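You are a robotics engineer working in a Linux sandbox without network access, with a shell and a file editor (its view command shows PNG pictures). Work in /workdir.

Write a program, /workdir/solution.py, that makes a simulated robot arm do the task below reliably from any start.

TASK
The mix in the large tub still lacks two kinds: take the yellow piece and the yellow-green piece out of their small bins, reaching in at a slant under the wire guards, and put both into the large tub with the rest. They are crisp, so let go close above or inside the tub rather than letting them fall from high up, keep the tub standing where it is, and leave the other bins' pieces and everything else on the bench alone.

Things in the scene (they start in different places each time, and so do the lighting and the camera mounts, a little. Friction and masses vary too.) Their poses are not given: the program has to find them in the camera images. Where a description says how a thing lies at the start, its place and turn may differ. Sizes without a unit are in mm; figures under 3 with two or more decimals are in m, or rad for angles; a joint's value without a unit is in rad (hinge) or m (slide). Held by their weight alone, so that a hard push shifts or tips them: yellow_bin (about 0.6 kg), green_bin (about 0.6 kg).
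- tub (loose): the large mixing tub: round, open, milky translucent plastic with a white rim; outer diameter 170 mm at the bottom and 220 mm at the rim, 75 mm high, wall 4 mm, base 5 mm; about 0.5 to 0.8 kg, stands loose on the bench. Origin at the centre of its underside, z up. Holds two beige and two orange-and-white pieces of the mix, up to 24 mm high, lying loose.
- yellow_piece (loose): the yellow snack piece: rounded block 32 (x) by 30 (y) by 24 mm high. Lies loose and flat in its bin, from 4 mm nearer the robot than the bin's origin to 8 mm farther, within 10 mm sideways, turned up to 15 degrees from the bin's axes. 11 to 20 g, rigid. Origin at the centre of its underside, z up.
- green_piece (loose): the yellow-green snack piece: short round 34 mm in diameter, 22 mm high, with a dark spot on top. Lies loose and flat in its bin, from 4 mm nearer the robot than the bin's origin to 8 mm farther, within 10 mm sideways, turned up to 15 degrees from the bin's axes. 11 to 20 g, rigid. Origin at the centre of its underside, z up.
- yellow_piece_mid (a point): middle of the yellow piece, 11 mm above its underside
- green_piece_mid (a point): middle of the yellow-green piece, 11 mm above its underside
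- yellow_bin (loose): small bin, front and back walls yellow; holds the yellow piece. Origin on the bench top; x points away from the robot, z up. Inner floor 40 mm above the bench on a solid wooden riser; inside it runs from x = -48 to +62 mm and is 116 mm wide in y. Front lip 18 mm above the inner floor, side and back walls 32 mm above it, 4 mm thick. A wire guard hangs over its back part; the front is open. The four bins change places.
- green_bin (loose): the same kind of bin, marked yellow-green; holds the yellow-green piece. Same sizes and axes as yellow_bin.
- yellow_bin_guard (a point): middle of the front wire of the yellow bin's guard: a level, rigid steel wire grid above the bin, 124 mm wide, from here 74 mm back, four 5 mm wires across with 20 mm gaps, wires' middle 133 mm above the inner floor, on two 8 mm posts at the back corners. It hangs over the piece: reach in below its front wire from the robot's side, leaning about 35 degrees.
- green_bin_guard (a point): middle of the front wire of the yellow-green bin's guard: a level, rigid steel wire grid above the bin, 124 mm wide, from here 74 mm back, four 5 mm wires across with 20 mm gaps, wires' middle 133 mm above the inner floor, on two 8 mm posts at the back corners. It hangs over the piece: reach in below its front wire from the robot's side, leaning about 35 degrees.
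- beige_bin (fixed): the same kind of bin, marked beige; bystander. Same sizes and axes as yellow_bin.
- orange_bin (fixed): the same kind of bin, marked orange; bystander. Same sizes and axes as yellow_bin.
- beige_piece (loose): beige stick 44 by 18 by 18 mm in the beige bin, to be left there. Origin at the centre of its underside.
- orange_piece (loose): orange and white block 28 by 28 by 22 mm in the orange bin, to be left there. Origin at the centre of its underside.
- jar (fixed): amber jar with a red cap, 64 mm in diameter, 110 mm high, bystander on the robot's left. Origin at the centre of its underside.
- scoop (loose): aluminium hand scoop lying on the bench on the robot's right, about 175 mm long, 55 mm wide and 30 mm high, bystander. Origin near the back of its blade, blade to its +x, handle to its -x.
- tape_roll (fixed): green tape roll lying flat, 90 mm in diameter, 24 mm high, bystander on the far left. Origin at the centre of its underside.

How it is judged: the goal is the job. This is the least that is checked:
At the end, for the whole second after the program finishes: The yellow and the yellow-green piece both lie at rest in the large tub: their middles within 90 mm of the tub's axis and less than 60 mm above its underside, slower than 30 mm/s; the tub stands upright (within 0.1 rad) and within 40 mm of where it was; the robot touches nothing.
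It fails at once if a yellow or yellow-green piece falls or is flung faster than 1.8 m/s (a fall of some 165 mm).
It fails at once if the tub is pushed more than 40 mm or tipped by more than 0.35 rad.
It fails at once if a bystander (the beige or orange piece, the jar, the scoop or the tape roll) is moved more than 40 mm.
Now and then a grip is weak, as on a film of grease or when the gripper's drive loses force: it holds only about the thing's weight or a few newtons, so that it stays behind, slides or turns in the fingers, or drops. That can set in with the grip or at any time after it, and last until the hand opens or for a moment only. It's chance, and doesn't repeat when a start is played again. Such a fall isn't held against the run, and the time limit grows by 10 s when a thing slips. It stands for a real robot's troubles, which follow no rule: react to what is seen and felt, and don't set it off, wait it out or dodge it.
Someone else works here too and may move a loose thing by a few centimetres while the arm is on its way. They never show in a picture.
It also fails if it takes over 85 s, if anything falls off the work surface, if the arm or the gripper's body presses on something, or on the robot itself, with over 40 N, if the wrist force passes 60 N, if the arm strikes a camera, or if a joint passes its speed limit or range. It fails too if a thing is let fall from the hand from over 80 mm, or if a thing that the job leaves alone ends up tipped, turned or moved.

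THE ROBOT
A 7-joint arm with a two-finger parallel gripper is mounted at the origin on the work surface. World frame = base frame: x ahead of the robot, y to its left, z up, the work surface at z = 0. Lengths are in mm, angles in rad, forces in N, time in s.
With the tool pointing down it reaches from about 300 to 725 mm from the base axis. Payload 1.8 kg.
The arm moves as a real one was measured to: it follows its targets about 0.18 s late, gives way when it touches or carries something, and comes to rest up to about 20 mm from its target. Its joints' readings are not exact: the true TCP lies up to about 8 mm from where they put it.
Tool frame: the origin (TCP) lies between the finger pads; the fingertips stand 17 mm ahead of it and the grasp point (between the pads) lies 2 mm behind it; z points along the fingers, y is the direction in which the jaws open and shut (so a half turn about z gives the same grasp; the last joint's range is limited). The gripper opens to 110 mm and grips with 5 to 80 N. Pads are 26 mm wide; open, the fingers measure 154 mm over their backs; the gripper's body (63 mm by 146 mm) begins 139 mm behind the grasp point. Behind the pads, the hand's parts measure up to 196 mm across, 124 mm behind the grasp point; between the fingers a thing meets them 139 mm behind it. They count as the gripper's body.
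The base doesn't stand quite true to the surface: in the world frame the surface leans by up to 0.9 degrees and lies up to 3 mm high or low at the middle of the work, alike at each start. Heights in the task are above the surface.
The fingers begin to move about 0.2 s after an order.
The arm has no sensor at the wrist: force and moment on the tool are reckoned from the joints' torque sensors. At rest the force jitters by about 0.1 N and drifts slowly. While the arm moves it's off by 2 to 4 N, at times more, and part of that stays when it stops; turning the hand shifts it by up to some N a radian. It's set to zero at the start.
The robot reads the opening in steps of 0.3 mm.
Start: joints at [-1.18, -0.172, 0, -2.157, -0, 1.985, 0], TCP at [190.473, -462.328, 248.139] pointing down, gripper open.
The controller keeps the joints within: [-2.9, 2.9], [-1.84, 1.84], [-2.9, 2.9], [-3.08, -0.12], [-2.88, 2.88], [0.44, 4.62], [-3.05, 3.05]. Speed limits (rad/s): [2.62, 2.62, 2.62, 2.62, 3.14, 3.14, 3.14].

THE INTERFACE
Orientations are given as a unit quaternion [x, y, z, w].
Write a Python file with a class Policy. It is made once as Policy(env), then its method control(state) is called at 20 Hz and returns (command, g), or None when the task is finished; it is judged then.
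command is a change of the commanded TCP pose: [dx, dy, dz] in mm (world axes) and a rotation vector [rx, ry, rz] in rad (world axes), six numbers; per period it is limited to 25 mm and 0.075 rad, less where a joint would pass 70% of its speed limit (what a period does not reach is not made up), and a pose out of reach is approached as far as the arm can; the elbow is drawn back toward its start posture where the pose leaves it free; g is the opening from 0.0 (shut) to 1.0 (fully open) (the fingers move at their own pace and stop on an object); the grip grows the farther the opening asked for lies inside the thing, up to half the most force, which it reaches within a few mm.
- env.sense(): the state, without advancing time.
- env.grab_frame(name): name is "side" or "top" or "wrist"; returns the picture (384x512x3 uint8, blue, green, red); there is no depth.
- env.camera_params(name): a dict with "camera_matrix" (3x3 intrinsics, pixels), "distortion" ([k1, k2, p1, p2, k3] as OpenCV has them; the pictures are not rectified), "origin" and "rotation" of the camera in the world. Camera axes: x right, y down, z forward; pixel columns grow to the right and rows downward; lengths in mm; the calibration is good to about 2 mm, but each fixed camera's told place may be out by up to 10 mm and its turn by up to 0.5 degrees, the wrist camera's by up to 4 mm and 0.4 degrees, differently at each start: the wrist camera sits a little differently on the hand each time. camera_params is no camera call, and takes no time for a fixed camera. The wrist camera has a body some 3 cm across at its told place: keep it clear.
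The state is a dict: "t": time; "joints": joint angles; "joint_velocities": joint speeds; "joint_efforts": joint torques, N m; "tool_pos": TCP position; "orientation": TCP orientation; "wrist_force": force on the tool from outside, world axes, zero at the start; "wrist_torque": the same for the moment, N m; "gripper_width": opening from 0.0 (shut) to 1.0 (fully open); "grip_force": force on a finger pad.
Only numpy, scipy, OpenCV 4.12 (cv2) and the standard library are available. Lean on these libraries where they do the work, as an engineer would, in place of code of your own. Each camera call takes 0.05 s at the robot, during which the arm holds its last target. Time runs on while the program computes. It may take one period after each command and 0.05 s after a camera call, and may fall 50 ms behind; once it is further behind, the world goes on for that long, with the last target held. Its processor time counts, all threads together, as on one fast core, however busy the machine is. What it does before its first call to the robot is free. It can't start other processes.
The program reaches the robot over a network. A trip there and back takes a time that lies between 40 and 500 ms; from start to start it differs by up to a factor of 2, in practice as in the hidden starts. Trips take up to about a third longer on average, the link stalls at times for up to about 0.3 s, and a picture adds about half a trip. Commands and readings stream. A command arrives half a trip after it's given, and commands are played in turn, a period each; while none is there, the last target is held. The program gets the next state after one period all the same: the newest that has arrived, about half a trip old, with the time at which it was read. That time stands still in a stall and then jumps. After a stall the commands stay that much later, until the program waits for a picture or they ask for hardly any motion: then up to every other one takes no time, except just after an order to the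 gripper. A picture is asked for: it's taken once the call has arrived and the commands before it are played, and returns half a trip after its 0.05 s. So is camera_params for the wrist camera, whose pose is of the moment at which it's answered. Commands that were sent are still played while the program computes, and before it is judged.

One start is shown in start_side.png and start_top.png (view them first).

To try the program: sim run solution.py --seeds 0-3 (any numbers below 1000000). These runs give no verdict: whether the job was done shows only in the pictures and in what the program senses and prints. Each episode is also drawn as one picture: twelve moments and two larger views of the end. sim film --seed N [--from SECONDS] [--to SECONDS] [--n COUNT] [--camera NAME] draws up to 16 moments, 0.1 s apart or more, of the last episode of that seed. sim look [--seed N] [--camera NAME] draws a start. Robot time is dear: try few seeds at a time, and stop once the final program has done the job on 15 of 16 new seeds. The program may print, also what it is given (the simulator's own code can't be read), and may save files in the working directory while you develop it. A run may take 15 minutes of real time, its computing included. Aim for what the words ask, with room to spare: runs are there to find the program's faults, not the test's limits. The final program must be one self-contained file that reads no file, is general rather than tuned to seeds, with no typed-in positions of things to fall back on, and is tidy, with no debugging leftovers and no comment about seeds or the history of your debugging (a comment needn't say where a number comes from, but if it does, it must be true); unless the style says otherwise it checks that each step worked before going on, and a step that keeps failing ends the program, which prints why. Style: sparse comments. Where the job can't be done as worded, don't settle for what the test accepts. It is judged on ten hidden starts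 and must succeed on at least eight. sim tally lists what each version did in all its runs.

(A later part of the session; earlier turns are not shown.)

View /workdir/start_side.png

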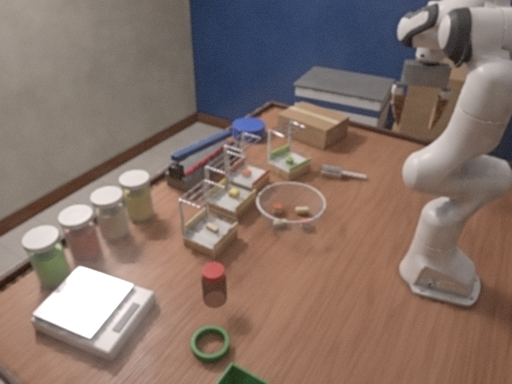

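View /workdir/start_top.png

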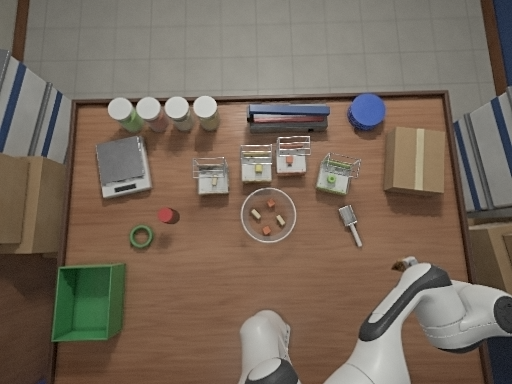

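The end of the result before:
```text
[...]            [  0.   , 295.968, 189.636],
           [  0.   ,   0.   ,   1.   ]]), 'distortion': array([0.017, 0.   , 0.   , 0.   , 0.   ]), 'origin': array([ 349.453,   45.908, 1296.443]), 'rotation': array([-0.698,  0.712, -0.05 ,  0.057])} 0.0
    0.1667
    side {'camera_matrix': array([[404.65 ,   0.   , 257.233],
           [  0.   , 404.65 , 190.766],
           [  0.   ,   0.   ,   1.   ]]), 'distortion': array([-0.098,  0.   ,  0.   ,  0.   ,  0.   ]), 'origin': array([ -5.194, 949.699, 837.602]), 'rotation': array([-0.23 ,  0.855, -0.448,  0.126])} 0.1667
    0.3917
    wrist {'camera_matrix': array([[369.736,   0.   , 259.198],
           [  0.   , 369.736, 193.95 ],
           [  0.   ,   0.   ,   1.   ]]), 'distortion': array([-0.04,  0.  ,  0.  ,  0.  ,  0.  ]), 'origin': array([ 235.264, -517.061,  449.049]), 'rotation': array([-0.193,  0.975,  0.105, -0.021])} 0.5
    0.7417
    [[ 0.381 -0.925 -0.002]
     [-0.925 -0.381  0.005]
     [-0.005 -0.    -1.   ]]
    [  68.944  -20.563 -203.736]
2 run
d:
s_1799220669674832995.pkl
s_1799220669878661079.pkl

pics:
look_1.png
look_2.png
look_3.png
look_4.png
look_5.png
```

```bash
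cd /workdir; mkdir -p looks; time for s in $(seq 4 43); do f=$(sim look --seed $s --camera top | awk '{print $2}'); mv $f looks/top_$s.png; done
python3 -c "
import cv2,numpy as np
for k in range(2):
  c=[]
  for s in range(4+20*k,24+20*k):
    i=cv2.resize(cv2.imread(f'looks/top_{s}.png')[105:265,150:390],None,fx=1.9,fy=1.9,interpolation=cv2.INTER_CUBIC); cv2.putText(i,str(s),(5,290),0,0.7,(255,255,255),2); c.append(i)
  cv2.imwrite(f'm{k}.png',np.vstack([np.hstack(c[j*4:j*4+4]) for j in range(5)]))"
```

View /workdir/m0.png

View /workdir/m1.png

```text

real	3m21.900s
user	0m2.566s
sys	0m0.754s
```

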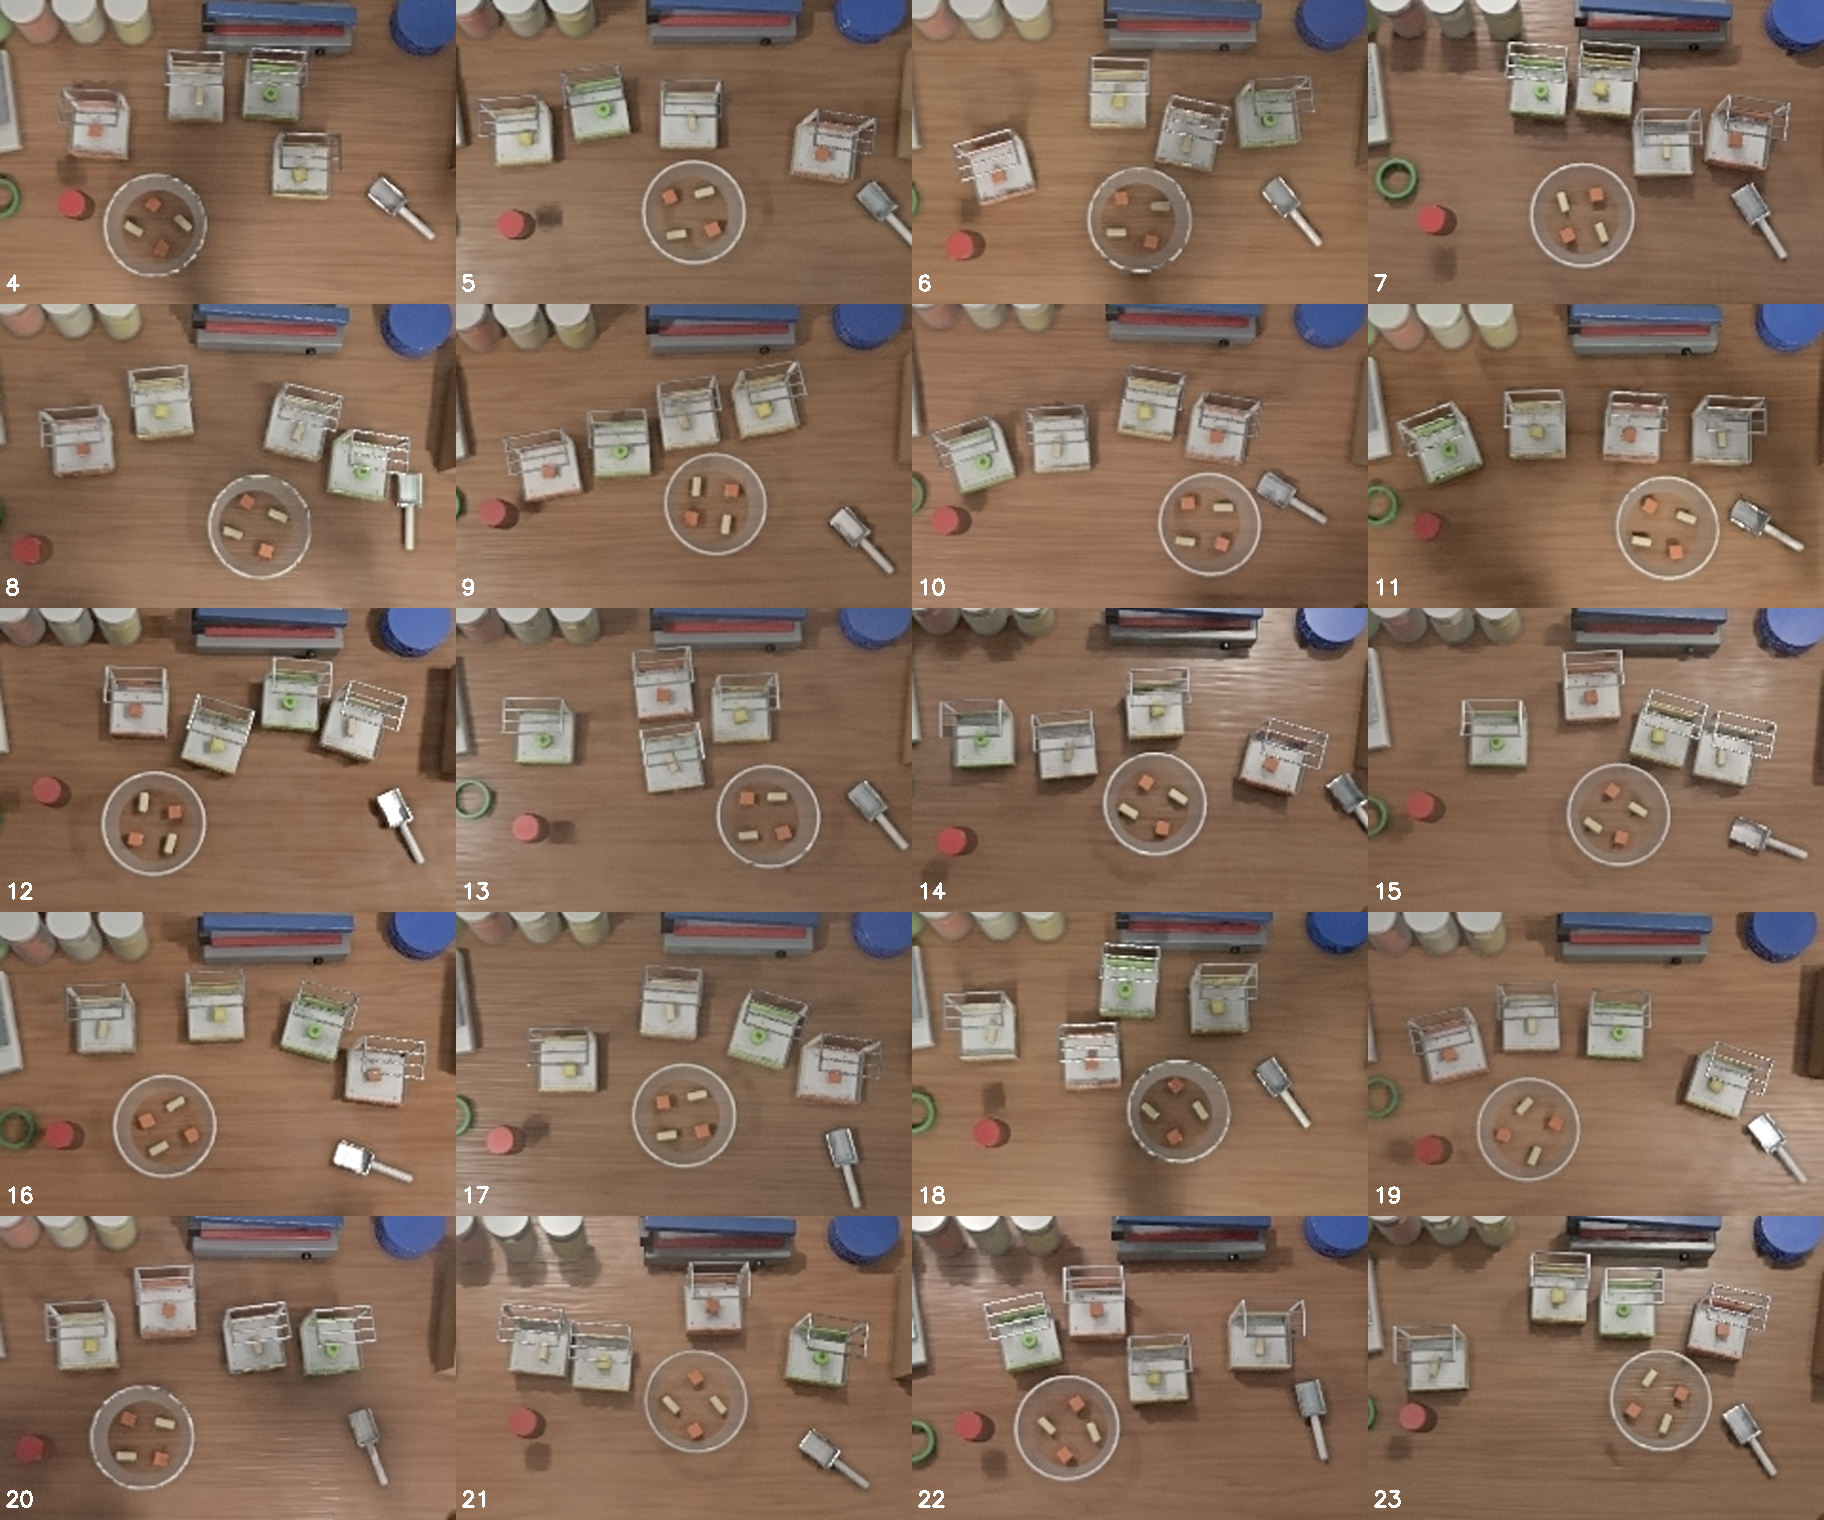

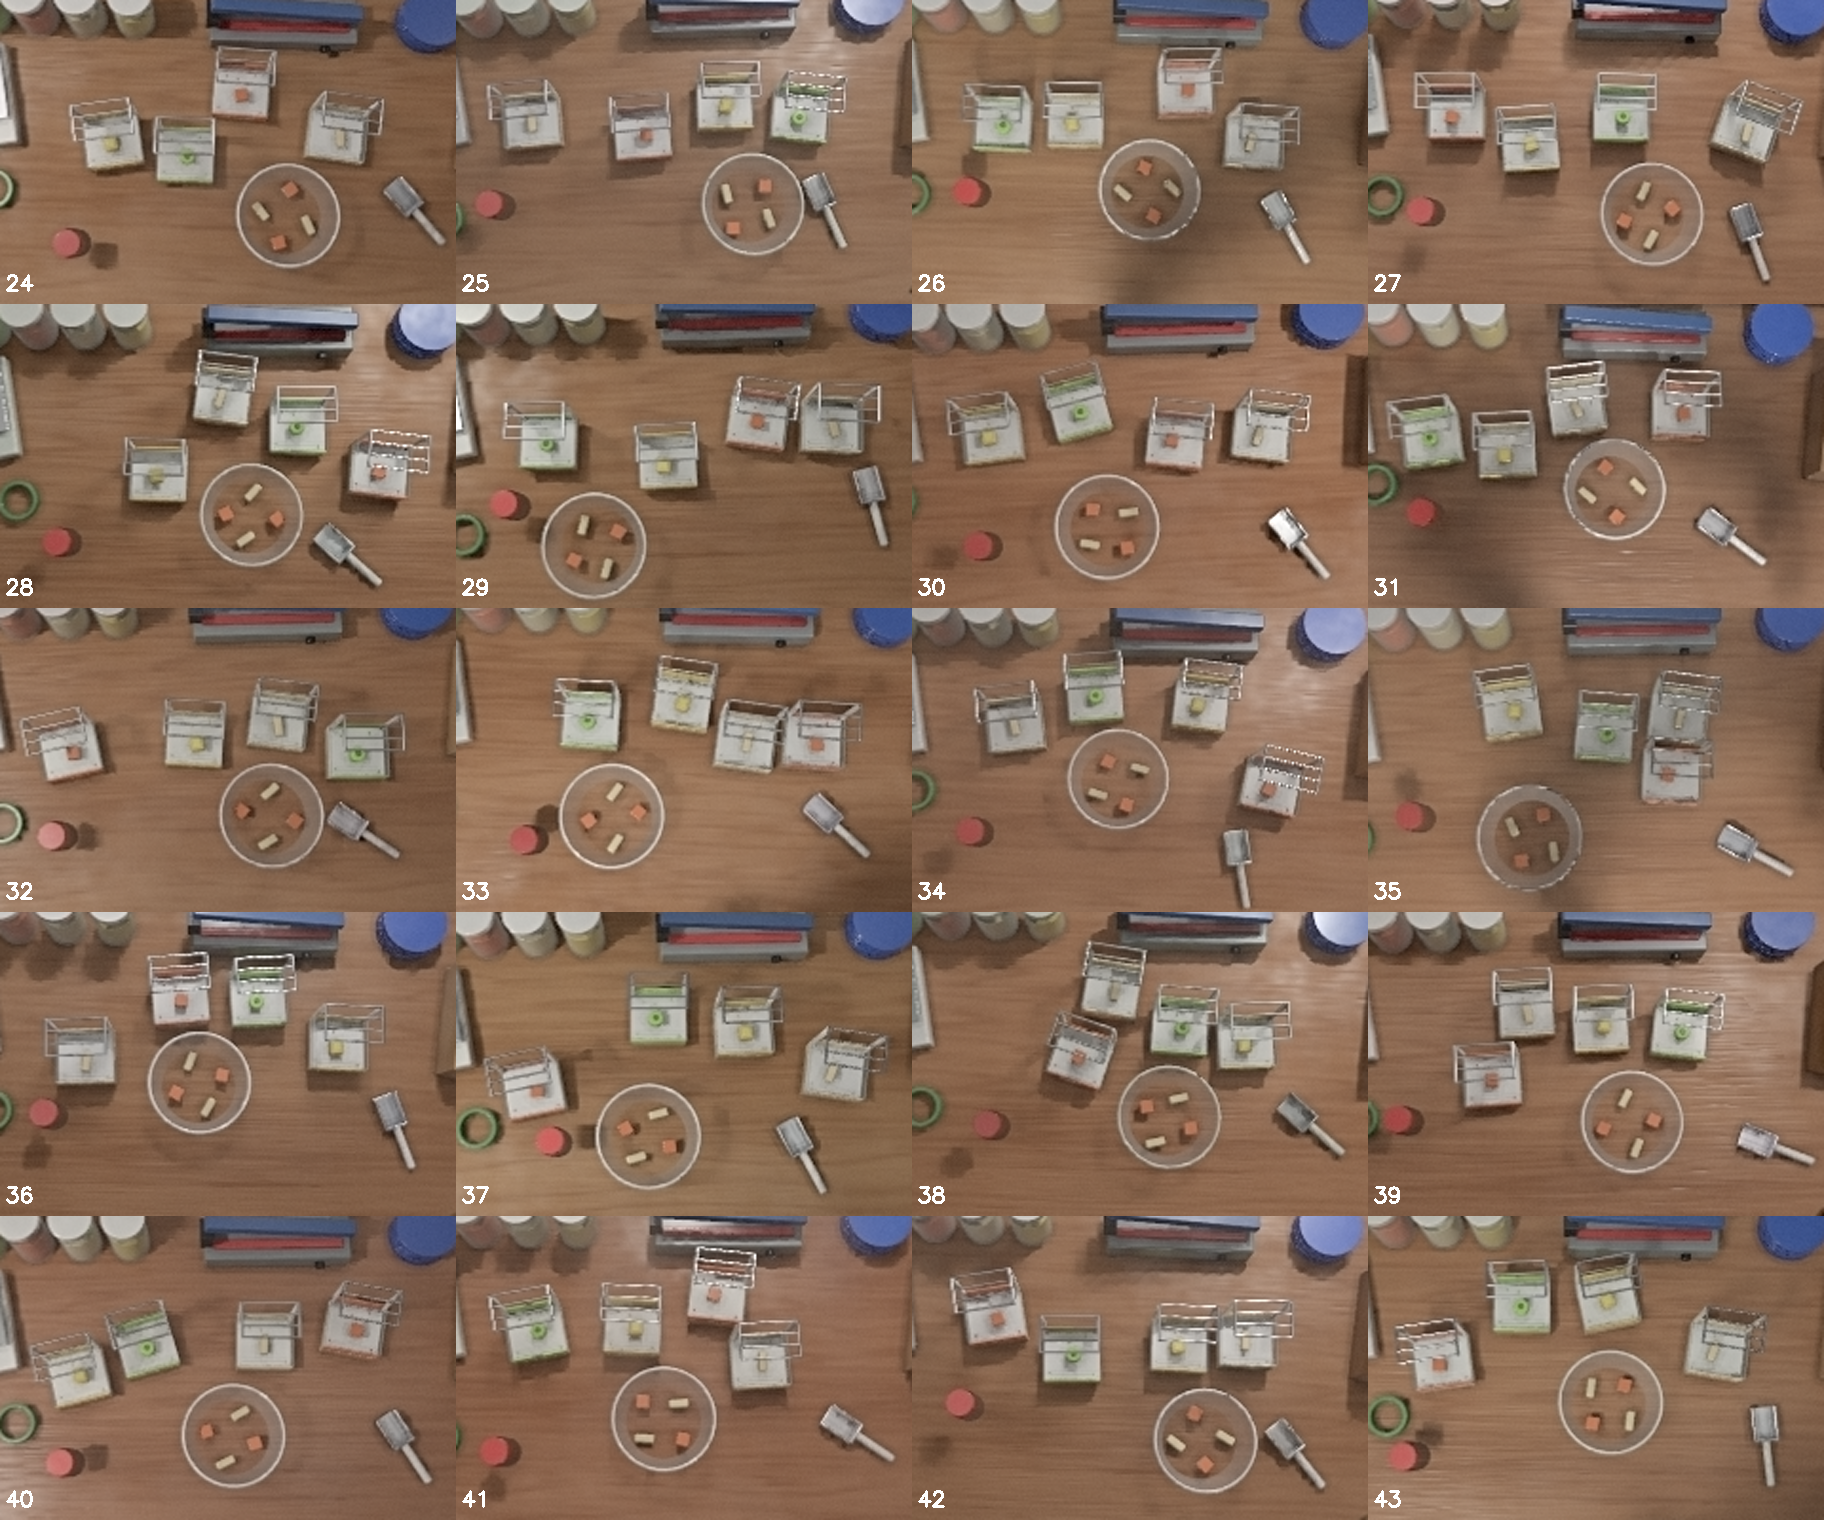

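```bash
cd /workdir; cat > p1.py <<'E'
import numpy as np, cv2, pickle, time
from scipy.spatial.transform import Rotation as R
np.set_printoptions(precision=2,suppress=True,linewidth=150)
def att(yaw,lean): return R.from_euler('z',yaw)*R.from_euler('y',-lean)*R.from_euler('x',np.pi)
class Policy:
    def __init__(s,env):
        s.env=env; s.st=env.sense(); s.p=s.st['tool_pos'].copy(); s.r=R.from_quat(s.st['orientation']); s.g=1.
        s.log=[]; s.pics=[]; s.gen=s.main()
    def snap(s,*names):
        for n in names:
            im=s.env.grab_frame(n); p=s.env.camera_params(n); s.pics.append((n,im,p,s.env.sense()))
    def move(s,p,r,T,wait=1.0):
        p0,r0=s.p.copy(),s.r; dv=(r*r0.inv()).as_rotvec(); n=int(T*20); u0=0
        for i in range(1,n+1):
            x=i/n; u=x*x*(3-2*x); s.p=p0+u*(np.array(p)-p0); s.r=R.from_rotvec(dv*u)*r0
            yield np.r_[(np.array(p)-p0)*(u-u0),dv*(u-u0)]; u0=u
        for i in range(int(wait*20)): yield np.zeros(6)
        print(round(s.st['t'],2),s.p,'err',s.st['tool_pos']-s.p,np.degrees((R.from_quat(s.st['orientation'])*s.r.inv()).as_rotvec()),'F',s.st['wrist_force'],s.st['joints'],s.st['gripper_width'])
    def main(s):
        s.snap('top','side','wrist')
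        yield from s.move([450,-200,280],att(0,.61),2.5); s.snap('top','side','wrist')
        s.g=.55
        yield from s.move([520,-100,240],att(0,.61),1); s.snap('top','side','wrist')
        yield from s.move([520,60,240],att(0,.61),1); s.snap('wrist')
        s.g=.3
        yield from s.move([520,220,240],att(0,.61),1); s.snap('top','side','wrist')
        s.g=0
        yield from s.move([300,400,300],att(0,.61),1.5); s.snap('top','side','wrist')
        s.g=.55
        for d in ([2,0,0],[2,0,0],[2,0,0],[0,2,0],[0,2,0],[0,2,0],[0,0,-2],[0,0,-2],[0,0,-2],[0,0,2],[0,0,2],[0,0,2]):
            yield from s.move(s.p+d,s.r,.1,.6)
        s.snap('top','side','wrist')
        yield from s.move([300,400,300],att(np.pi/2,0),2.5); s.snap('top','side','wrist')
        pickle.dump((s.log,s.pics),open(f'd/e1.pkl','wb'))
    def control(s,st):
        s.st=st; c=next(s.gen,None)
        if c is None: return None
        s.log.append((st,s.p.copy(),s.r.as_quat(),s.g))
        return c,s.g
E
time sim run p1.py --seeds 0; python3 -c "
import pickle,cv2,numpy as np
log,pics=pickle.load(open('d/e1.pkl','rb'))
for n in ('wrist','side','top'):
  c=[p[1] for p in pics if p[0]==n][1:]
  c=(c+[c[0]*0]*8)[:8]
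  cv2.imwrite(f'm_{n}.png',np.vstack([np.hstack(c[:4]),np.hstack(c[4:8])]))
"
```

View /workdir/m_wrist.png

View /workdir/m_side.png

```text
seed 0: ran (32.82 s)
  peaks (forces smoothed over 0.04 s; joint_speed as a share of its limit): {'wrist_N': 1.37, 'joint_speed': 0.42}
  printed:
    4.44 [ 450. -200.  280.] err [ 0.48 -2.66 -4.73] [ 0.75  1.04 -0.81] F [-5.44 -1.69 -3.84] [-0.46 -0.62 -0.08 -2.71  0.45  2.56 -0.84] 0.9991221719457014
    7.4 [ 520. -100.  240.] err [-5.93 -0.64 -4.38] [-0.07  0.31  0.62] F [-5.15 -0.97 -3.06] [-0.25 -0.49  0.05 -2.76  0.48  2.83 -0.62] 0.5503438914027149
    10.34 [520.  60. 240.] err [ 1.85 -1.46 -4.58] [-0.07  0.76  0.6 ] F [-4.71 -2.88 -2.32] [-0.18 -0.52  0.36 -2.77  0.27  2.87 -0.05] 0.5503438914027149
    12.83 [520. 220. 240.] err [-2.45 -5.82 -2.12] [-0.33 -0.89  0.6 ] F [-3.94 -0.91 -3.1 ] [-0.18 -0.45  0.67 -2.65 -0.06  2.84  0.57] 0.299972850678733
    16.27 [300. 400. 300.] err [ 1.32 -4.24 -3.24] [ 0.02 -0.67  0.89] F [-4.46 -1.53 -3.27] [ 0.39 -0.62  0.74 -2.49 -0.18  2.31  1.18] 0.004723981900452489
    17.93 [302. 400. 300.] err [ 0.44 -4.85 -4.17] [ 0.06 -0.5   0.94] F [-5.3  -1.18 -4.14] [ 0.47 -0.58  0.66 -2.49 -0.27  2.3   1.24] 0.5479819004524887
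    18.63 [304. 400. 300.] err [-0.2  -4.71 -4.76] [ 0.08 -0.28  0.98] F [-4.88 -1.87 -3.74] [ 0.55 -0.54  0.59 -2.48 -0.33  2.29  1.28] 0.5503438914027149
    19.32 [306. 400. 300.] err [-0.77 -4.65 -5.08] [ 0.1  -0.13  1.01] F [-4.81 -1.75 -3.77] [ 0.62 -0.52  0.53 -2.48 -0.38  2.28  1.32] 0.5503438914027149
    20.03 [306. 402. 300.] err [-1.51 -4.43 -5.36] [ 0.11 -0.    1.05] F [-4.43 -1.91 -3.21] [ 0.68 -0.49  0.47 -2.47 -0.42  2.26  1.35] 0.5503438914027149
    20.73 [306. 404. 300.] err [-1.87 -4.4  -5.58] [0.11 0.1  1.07] F [-3.65 -2.02 -3.37] [ 0.73 -0.47  0.43 -2.46 -0.46  2.25  1.38] 0.5503438914027149
    21.43 [306. 406. 300.] err [-2.12 -4.37 -5.78] [0.11 0.18 1.08] F [-3.9  -1.83 -2.83] [ 0.77 -0.46  0.39 -2.45 -0.48  2.24  1.4 ] 0.5503438914027149
    22.12 [306. 406. 298.] err [-2.1  -3.95 -5.67] [0.1  0.27 1.07] F [-4.06 -1.44 -2.4 ] [ 0.81 -0.45  0.36 -2.45 -0.5   2.24  1.41] 0.5503438914027149
    22.82 [306. 406. 296.] err [-2.13 -3.62 -5.44] [0.09 0.33 1.07] F [-3.87 -1.17 -2.72] [ 0.84 -0.44  0.33 -2.45 -0.52  2.23  1.43] 0.5503438914027149
    23.53 [306. 406. 294.] err [-2.11 -3.27 -5.15] [0.09 0.37 1.06] F [-4.2  -1.16 -2.46] [ 0.87 -0.43  0.31 -2.45 -0.54  2.23  1.44] 0.5503438914027149
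    24.06 [306. 406. 296.] err [-2.47 -3.7  -6.84] [0.06 0.44 1.09] F [-4.07 -1.34 -3.04] [ 0.88 -0.43  0.29 -2.45 -0.54  2.23  1.44] 0.5503438914027149
    24.93 [306. 406. 298.] err [-2.58 -3.82 -6.89] [0.09 0.44 1.06] F [-4.36 -1.18 -3.23] [ 0.9  -0.43  0.28 -2.45 -0.55  2.22  1.45] 0.5503438914027149
    25.62 [306. 406. 300.] err [-2.64 -3.83 -6.95] [0.1  0.44 1.06] F [-4.3  -1.62 -3.19] [ 0.92 -0.43  0.27 -2.44 -0.55  2.21  1.45] 0.5503438914027149
    30.15 [300. 400. 300.] err [ 1.67 -3.65 -6.04] [ 0.46 -0.92 -0.96] F [-4.16 -8.15 -1.04] [ 1.17 -0.22 -0.22 -2.09 -0.06  1.89 -0.59] 0.5503438914027149
seed 0 drawn, picture: /workdir/pics/film_3_0.png
1 run

real	1m14.531s
user	0m0.059s
sys	0m0.016s
```

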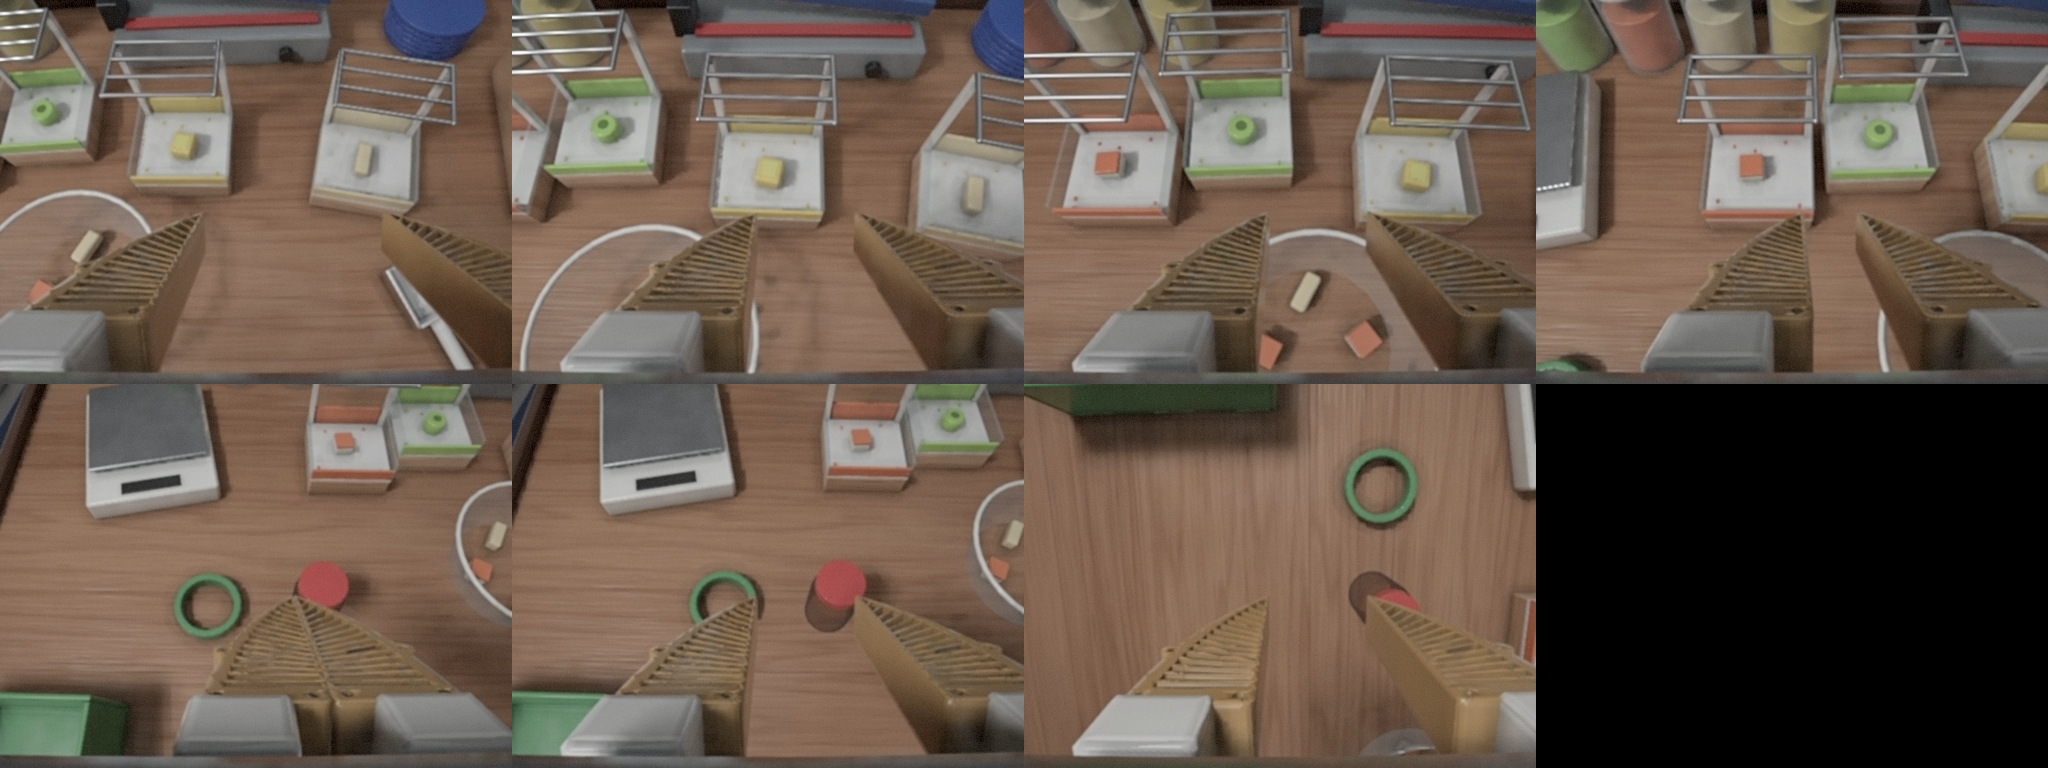

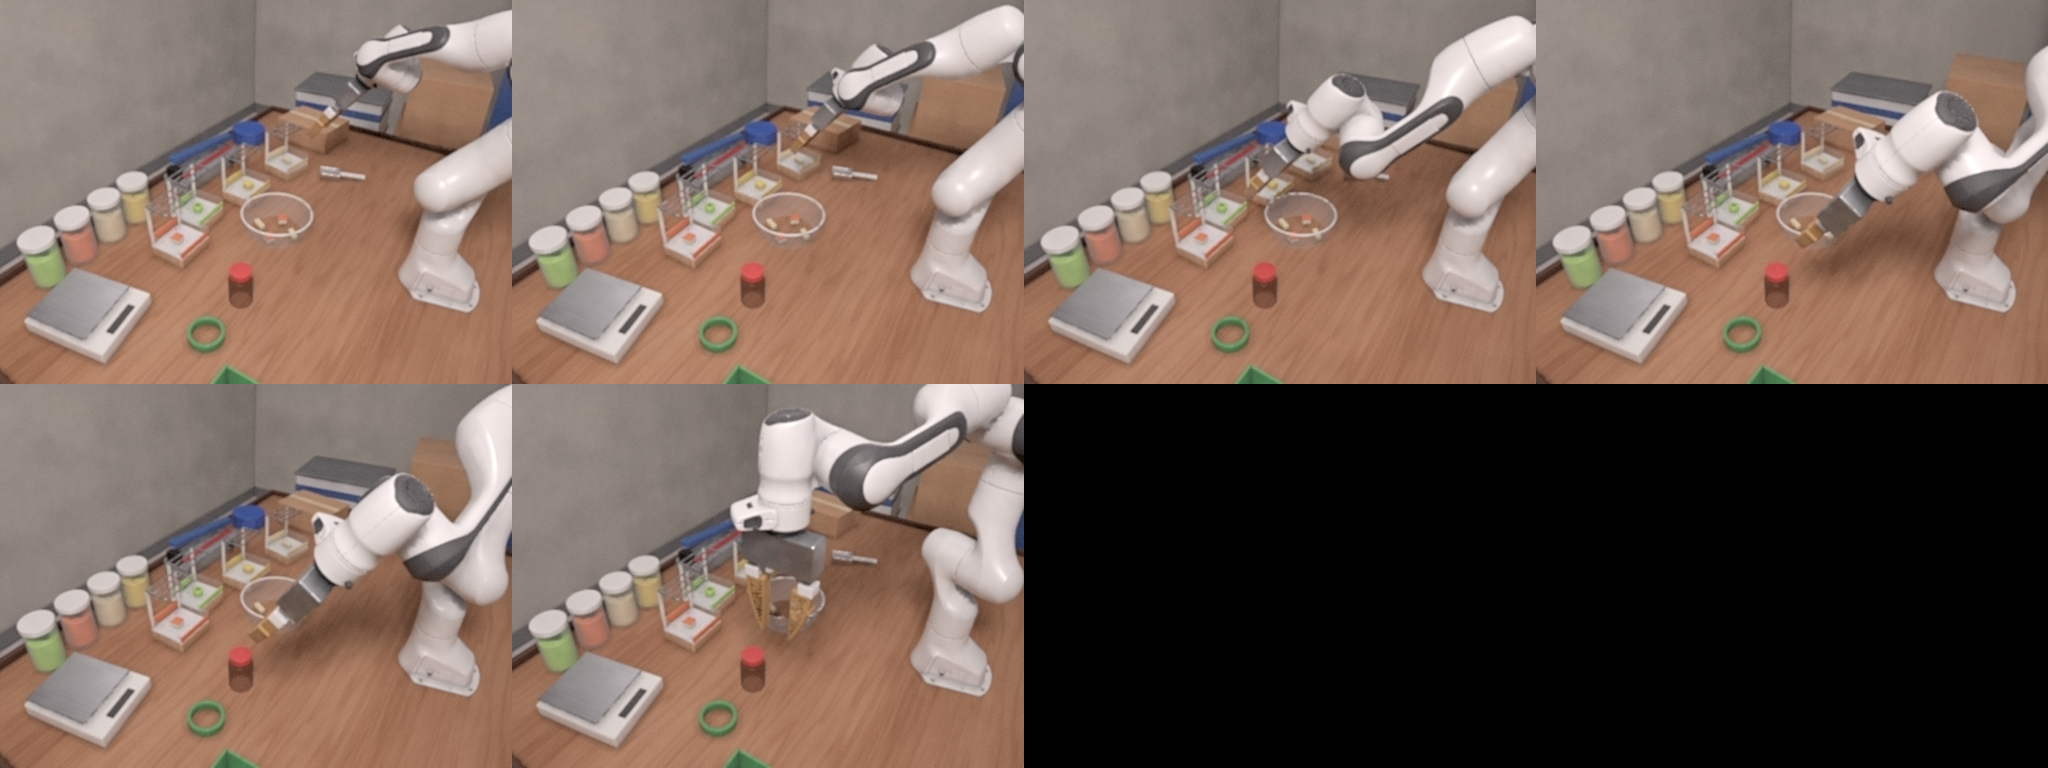

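```bash
cd /workdir; cat > an1.py <<'E'
import pickle,cv2,numpy as np
from scipy.spatial.transform import Rotation as R
np.set_printoptions(precision=2,suppress=True,linewidth=150)
log,pics=pickle.load(open('d/e1.pkl','rb'))
W=[p for p in pics if p[0]=='wrist']
for n,im,p,st in W:
    Rt=R.from_quat(st['orientation']); print(Rt.inv().apply(p['origin']-st['tool_pos']),(Rt.inv()*R.from_quat(p['rotation'])).as_rotvec(degrees=True))
def ray(p,uv):
    x=cv2.undistortPoints(np.array([[uv]],float),p['camera_matrix'],p['distortion'])[0,0]; return R.from_quat(p['rotation']).apply([*x,1])
n,im,p,st=W[2]; Rt=R.from_quat(st['orientation'])
o=Rt.inv().apply(p['origin']-st['tool_pos'])
for uv in [(243,215),(345,215),(343,250),(140,266),(110,312),(235,310),(430,310),(215,312),(55,358),(190,358)]:
    d=Rt.inv().apply(ray(p,uv)); print(uv,[o+d*(v-o[0])/d[0] for v in (10,13,16)])
a=np.hstack([cv2.resize(W[2][1],None,fx=2,fy=2,interpolation=cv2.INTER_CUBIC),cv2.resize(W[3][1],None,fx=2,fy=2,interpolation=cv2.INTER_CUBIC)])
cv2.imwrite('m.png',np.vstack([a,np.hstack([cv2.resize([q for q in pics if q[0]=='side'][k][1][y:y+192,x:x+256],None,fx=4,fy=4,interpolation=cv2.INTER_CUBIC) for k,x,y in((6,150,80),(5,200,80))])]))
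t=np.array([l[0]['t'] for l in log]); P=np.array([l[0]['tool_pos'] for l in log]); C=np.array([l[1] for l in log]); F=np.array([l[0]['wrist_force'] for l in log])
for i in list(range(68,155,2)): print(round(t[i],2),C[i],P[i]-C[i],F[i],round(log[i][0]['gripper_width'],2))
E
python3 an1.py; python3 -c "import matplotlib; print('mpl')"
```

View /workdir/m.png

```text
[  68.94  -20.56 -203.72] [-9.48 -9.37 89.64]
[  68.94  -20.55 -203.73] [-9.48 -9.37 89.65]
[  68.94  -20.56 -203.73] [-9.48 -9.37 89.64]
[  68.95  -20.56 -203.73] [-9.48 -9.37 89.64]
[  68.94  -20.56 -203.73] [-9.48 -9.37 89.64]
[  68.94  -20.56 -203.73] [-9.48 -9.37 89.64]
[  68.94  -20.56 -203.73] [-9.48 -9.37 89.64]
[  68.95  -20.56 -203.73] [-9.48 -9.37 89.64]
(243, 215) [array([ 10.  , -30.11,  12.29]), array([ 13.  , -29.62,   1.29]), array([ 16.  , -29.13,  -9.7 ])]
(345, 215) [array([10.  , 31.66, 12.13]), array([13.  , 29.01,  1.14]), array([16.  , 26.35, -9.85])]
(343, 250) [array([ 10.  ,  17.19, -47.36]), array([ 13.  ,  15.27, -55.32]), array([ 16.  ,  13.34, -63.28])]
(140, 266) [array([ 10.  , -68.22, -65.45]), array([ 13.  , -65.79, -72.48]), array([ 16.  , -63.36, -79.52])]
(110, 312) [array([  10.  ,  -66.35, -101.15]), array([  13.  ,  -64.02, -106.37]), array([  16.  ,  -61.69, -111.59])]
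(235, 310) [array([ 10.  , -27.94, -99.53]), array([  13.  ,  -27.57, -104.84]), array([  16.  ,  -27.19, -110.14])]
(430, 310) [array([  10.  ,   32.71, -100.2 ]), array([  13.  ,   30.  , -105.47]), array([  16.  ,   27.29, -110.74])]
(215, 312) [array([  10.  ,  -34.01, -100.75]), array([  13.  ,  -33.32, -105.99]), array([  16.  ,  -32.64, -111.24])]
(55, 358) [array([  10.  ,  -71.52, -123.68]), array([  13.  ,  -68.93, -127.76]), array([  16.  ,  -66.33, -131.83])]
(190, 358) [array([  10.  ,  -37.7 , -122.98]), array([  13.  ,  -36.83, -127.09]), array([  16.  ,  -35.96, -131.2 ])]
4.34 [ 450. -200.  280.] [ 0.29 -2.84 -4.79] [-5.49 -1.6  -3.79] 1.0
4.44 [ 450.51 -199.28  279.71] [-0.02 -3.38 -4.44] [-5.44 -1.69 -3.84] 1.0
5.5 [ 454.25 -193.93  277.57] [-3.2  -8.23 -2.12] [-5.69 -1.81 -3.73] 1.0
5.59 [ 460.94 -184.38  273.75] [ -9.88 -17.78   1.71] [-5.72 -1.82 -3.69] 1.0
5.7 [ 469.72 -171.83  268.73] [-18.53 -30.17   6.71] [-5.76 -2.18 -3.69] 1.0
5.79 [ 479.77 -157.47  262.99] [-27.57 -43.12  12.16] [-5.6  -2.4  -3.32] 0.92
5.88 [ 490.23 -142.52  257.01] [-35.57 -54.    17.09] [-4.97 -2.54 -3.05] 0.64
6.0 [ 500.28 -128.18  251.27] [-40.37 -58.52  20.16] [-5.02 -2.63 -2.93] 0.56
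6.1 [ 509.06 -115.62  246.25] [-41.68 -57.92  21.9 ] [-5.34 -1.38 -3.68] 0.55
6.2 [ 515.75 -106.08  242.43] [-38.75 -51.71  21.14] [-3.91 -2.24 -2.9 ] 0.55
6.29 [ 519.49 -100.72  240.29] [-33.09 -42.29  18.06] [-4.23 -1.64 -3.09] 0.55
6.4 [ 520. -100.  240.] [-23.11 -27.11  11.59] [-3.8  -1.87 -2.33] 0.55
6.48 [ 520. -100.  240.] [-16.6  -16.89   6.1 ] [-4.3  -1.45 -2.04] 0.55
6.59 [ 520. -100.  240.] [-10.71  -6.99  -0.31] [-4.49 -1.13 -2.51] 0.55
6.7 [ 520. -100.  240.] [-7.88 -1.95 -4.52] [-4.32 -0.45 -2.88] 0.55
6.79 [ 520. -100.  240.] [-7.28 -1.27 -5.84] [-5.04 -1.   -2.74] 0.55
6.9 [ 520. -100.  240.] [-7.05 -1.55 -5.64] [-5.31 -0.97 -2.4 ] 0.55
6.99 [ 520. -100.  240.] [-6.83 -1.62 -5.38] [-5.33 -0.84 -2.69] 0.55
7.1 [ 520. -100.  240.] [-6.54 -1.31 -5.08] [-5.58 -0.76 -2.75] 0.55
7.2 [ 520. -100.  240.] [-6.25 -0.9  -4.79] [-5.32 -0.55 -2.87] 0.55
7.29 [ 520. -100.  240.] [-6.08 -0.69 -4.59] [-5.27 -0.7  -3.04] 0.55
7.4 [520.   -98.84 240.  ] [-5.93 -1.8  -4.38] [-5.15 -0.97 -3.06] 0.55
8.43 [520.   -90.28 240.  ] [ -5.59 -10.34  -3.84] [-4.72 -0.75 -3.26] 0.55
8.53 [520. -75. 240.] [ -5.59 -25.62  -3.85] [-4.69 -0.66 -3.27] 0.55
8.64 [520.   -54.92 240.  ] [ -5.52 -45.5   -3.81] [-4.9  -1.05 -3.21] 0.55
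8.74 [520.   -31.96 240.  ] [ -5.02 -66.24  -3.74] [-4.81 -1.83 -3.19] 0.55
8.83 [520.    -8.04 240.  ] [ -3.56 -83.75  -3.52] [-4.93 -2.6  -3.04] 0.55
8.93 [520.    14.92 240.  ] [ -0.7  -92.67  -3.35] [-5.05 -3.31 -2.64] 0.55
9.02 [520.  35. 240.] [  2.2  -93.69  -3.92] [-5.76 -4.17 -2.89] 0.55
9.14 [520.    50.28 240.  ] [  4.81 -79.44  -5.28] [-4.35 -2.51 -2.98] 0.55
9.23 [520.    58.84 240.  ] [  5.45 -63.9   -6.  ] [-4.96 -2.18 -2.31] 0.55
9.34 [520.  60. 240.] [  4.99 -38.84  -6.11] [-3.27 -1.12 -2.35] 0.55
9.44 [520.  60. 240.] [  3.89 -19.09  -5.92] [-5.28 -1.12 -3.11] 0.55
9.53 [520.  60. 240.] [ 2.73 -6.21 -5.83] [-3.8  -1.68 -3.46] 0.55
9.64 [520.  60. 240.] [ 1.92  1.24 -5.66] [-4.78 -2.1  -2.92] 0.55
9.74 [520.  60. 240.] [ 1.89  1.95 -5.54] [-4.95 -3.63 -2.91] 0.55
9.83 [520.  60. 240.] [ 1.97  1.67 -5.48] [-4.68 -3.4  -2.7 ] 0.55
9.94 [520.  60. 240.] [ 2.1   0.46 -5.34] [-4.74 -3.27 -2.25] 0.55
10.04 [520.  60. 240.] [ 2.18 -0.76 -5.12] [-5.25 -3.22 -2.45] 0.55
10.13 [520.  60. 240.] [ 2.13 -1.33 -4.93] [-4.74 -2.79 -2.3 ] 0.55
10.23 [520.  60. 240.] [ 2.01 -1.49 -4.75] [-4.79 -2.86 -2.32] 0.55
10.34 [520.    61.16 240.  ] [ 1.85 -2.62 -4.58] [-4.71 -2.88 -2.32] 0.55
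10.92 [520.    69.72 240.  ] [  1.26 -11.4   -4.19] [-4.68 -2.63 -2.23] 0.55
11.02 [520.  85. 240.] [  1.26 -26.68  -4.18] [-4.64 -2.58 -2.19] 0.55
Traceback (most recent call last):
  File "<string>", line 1, in <module>
    import matplotlib; print('mpl')
    ^^^^^^^^^^^^^^^^^
ModuleNotFoundError: No module named 'matplotlib'
```

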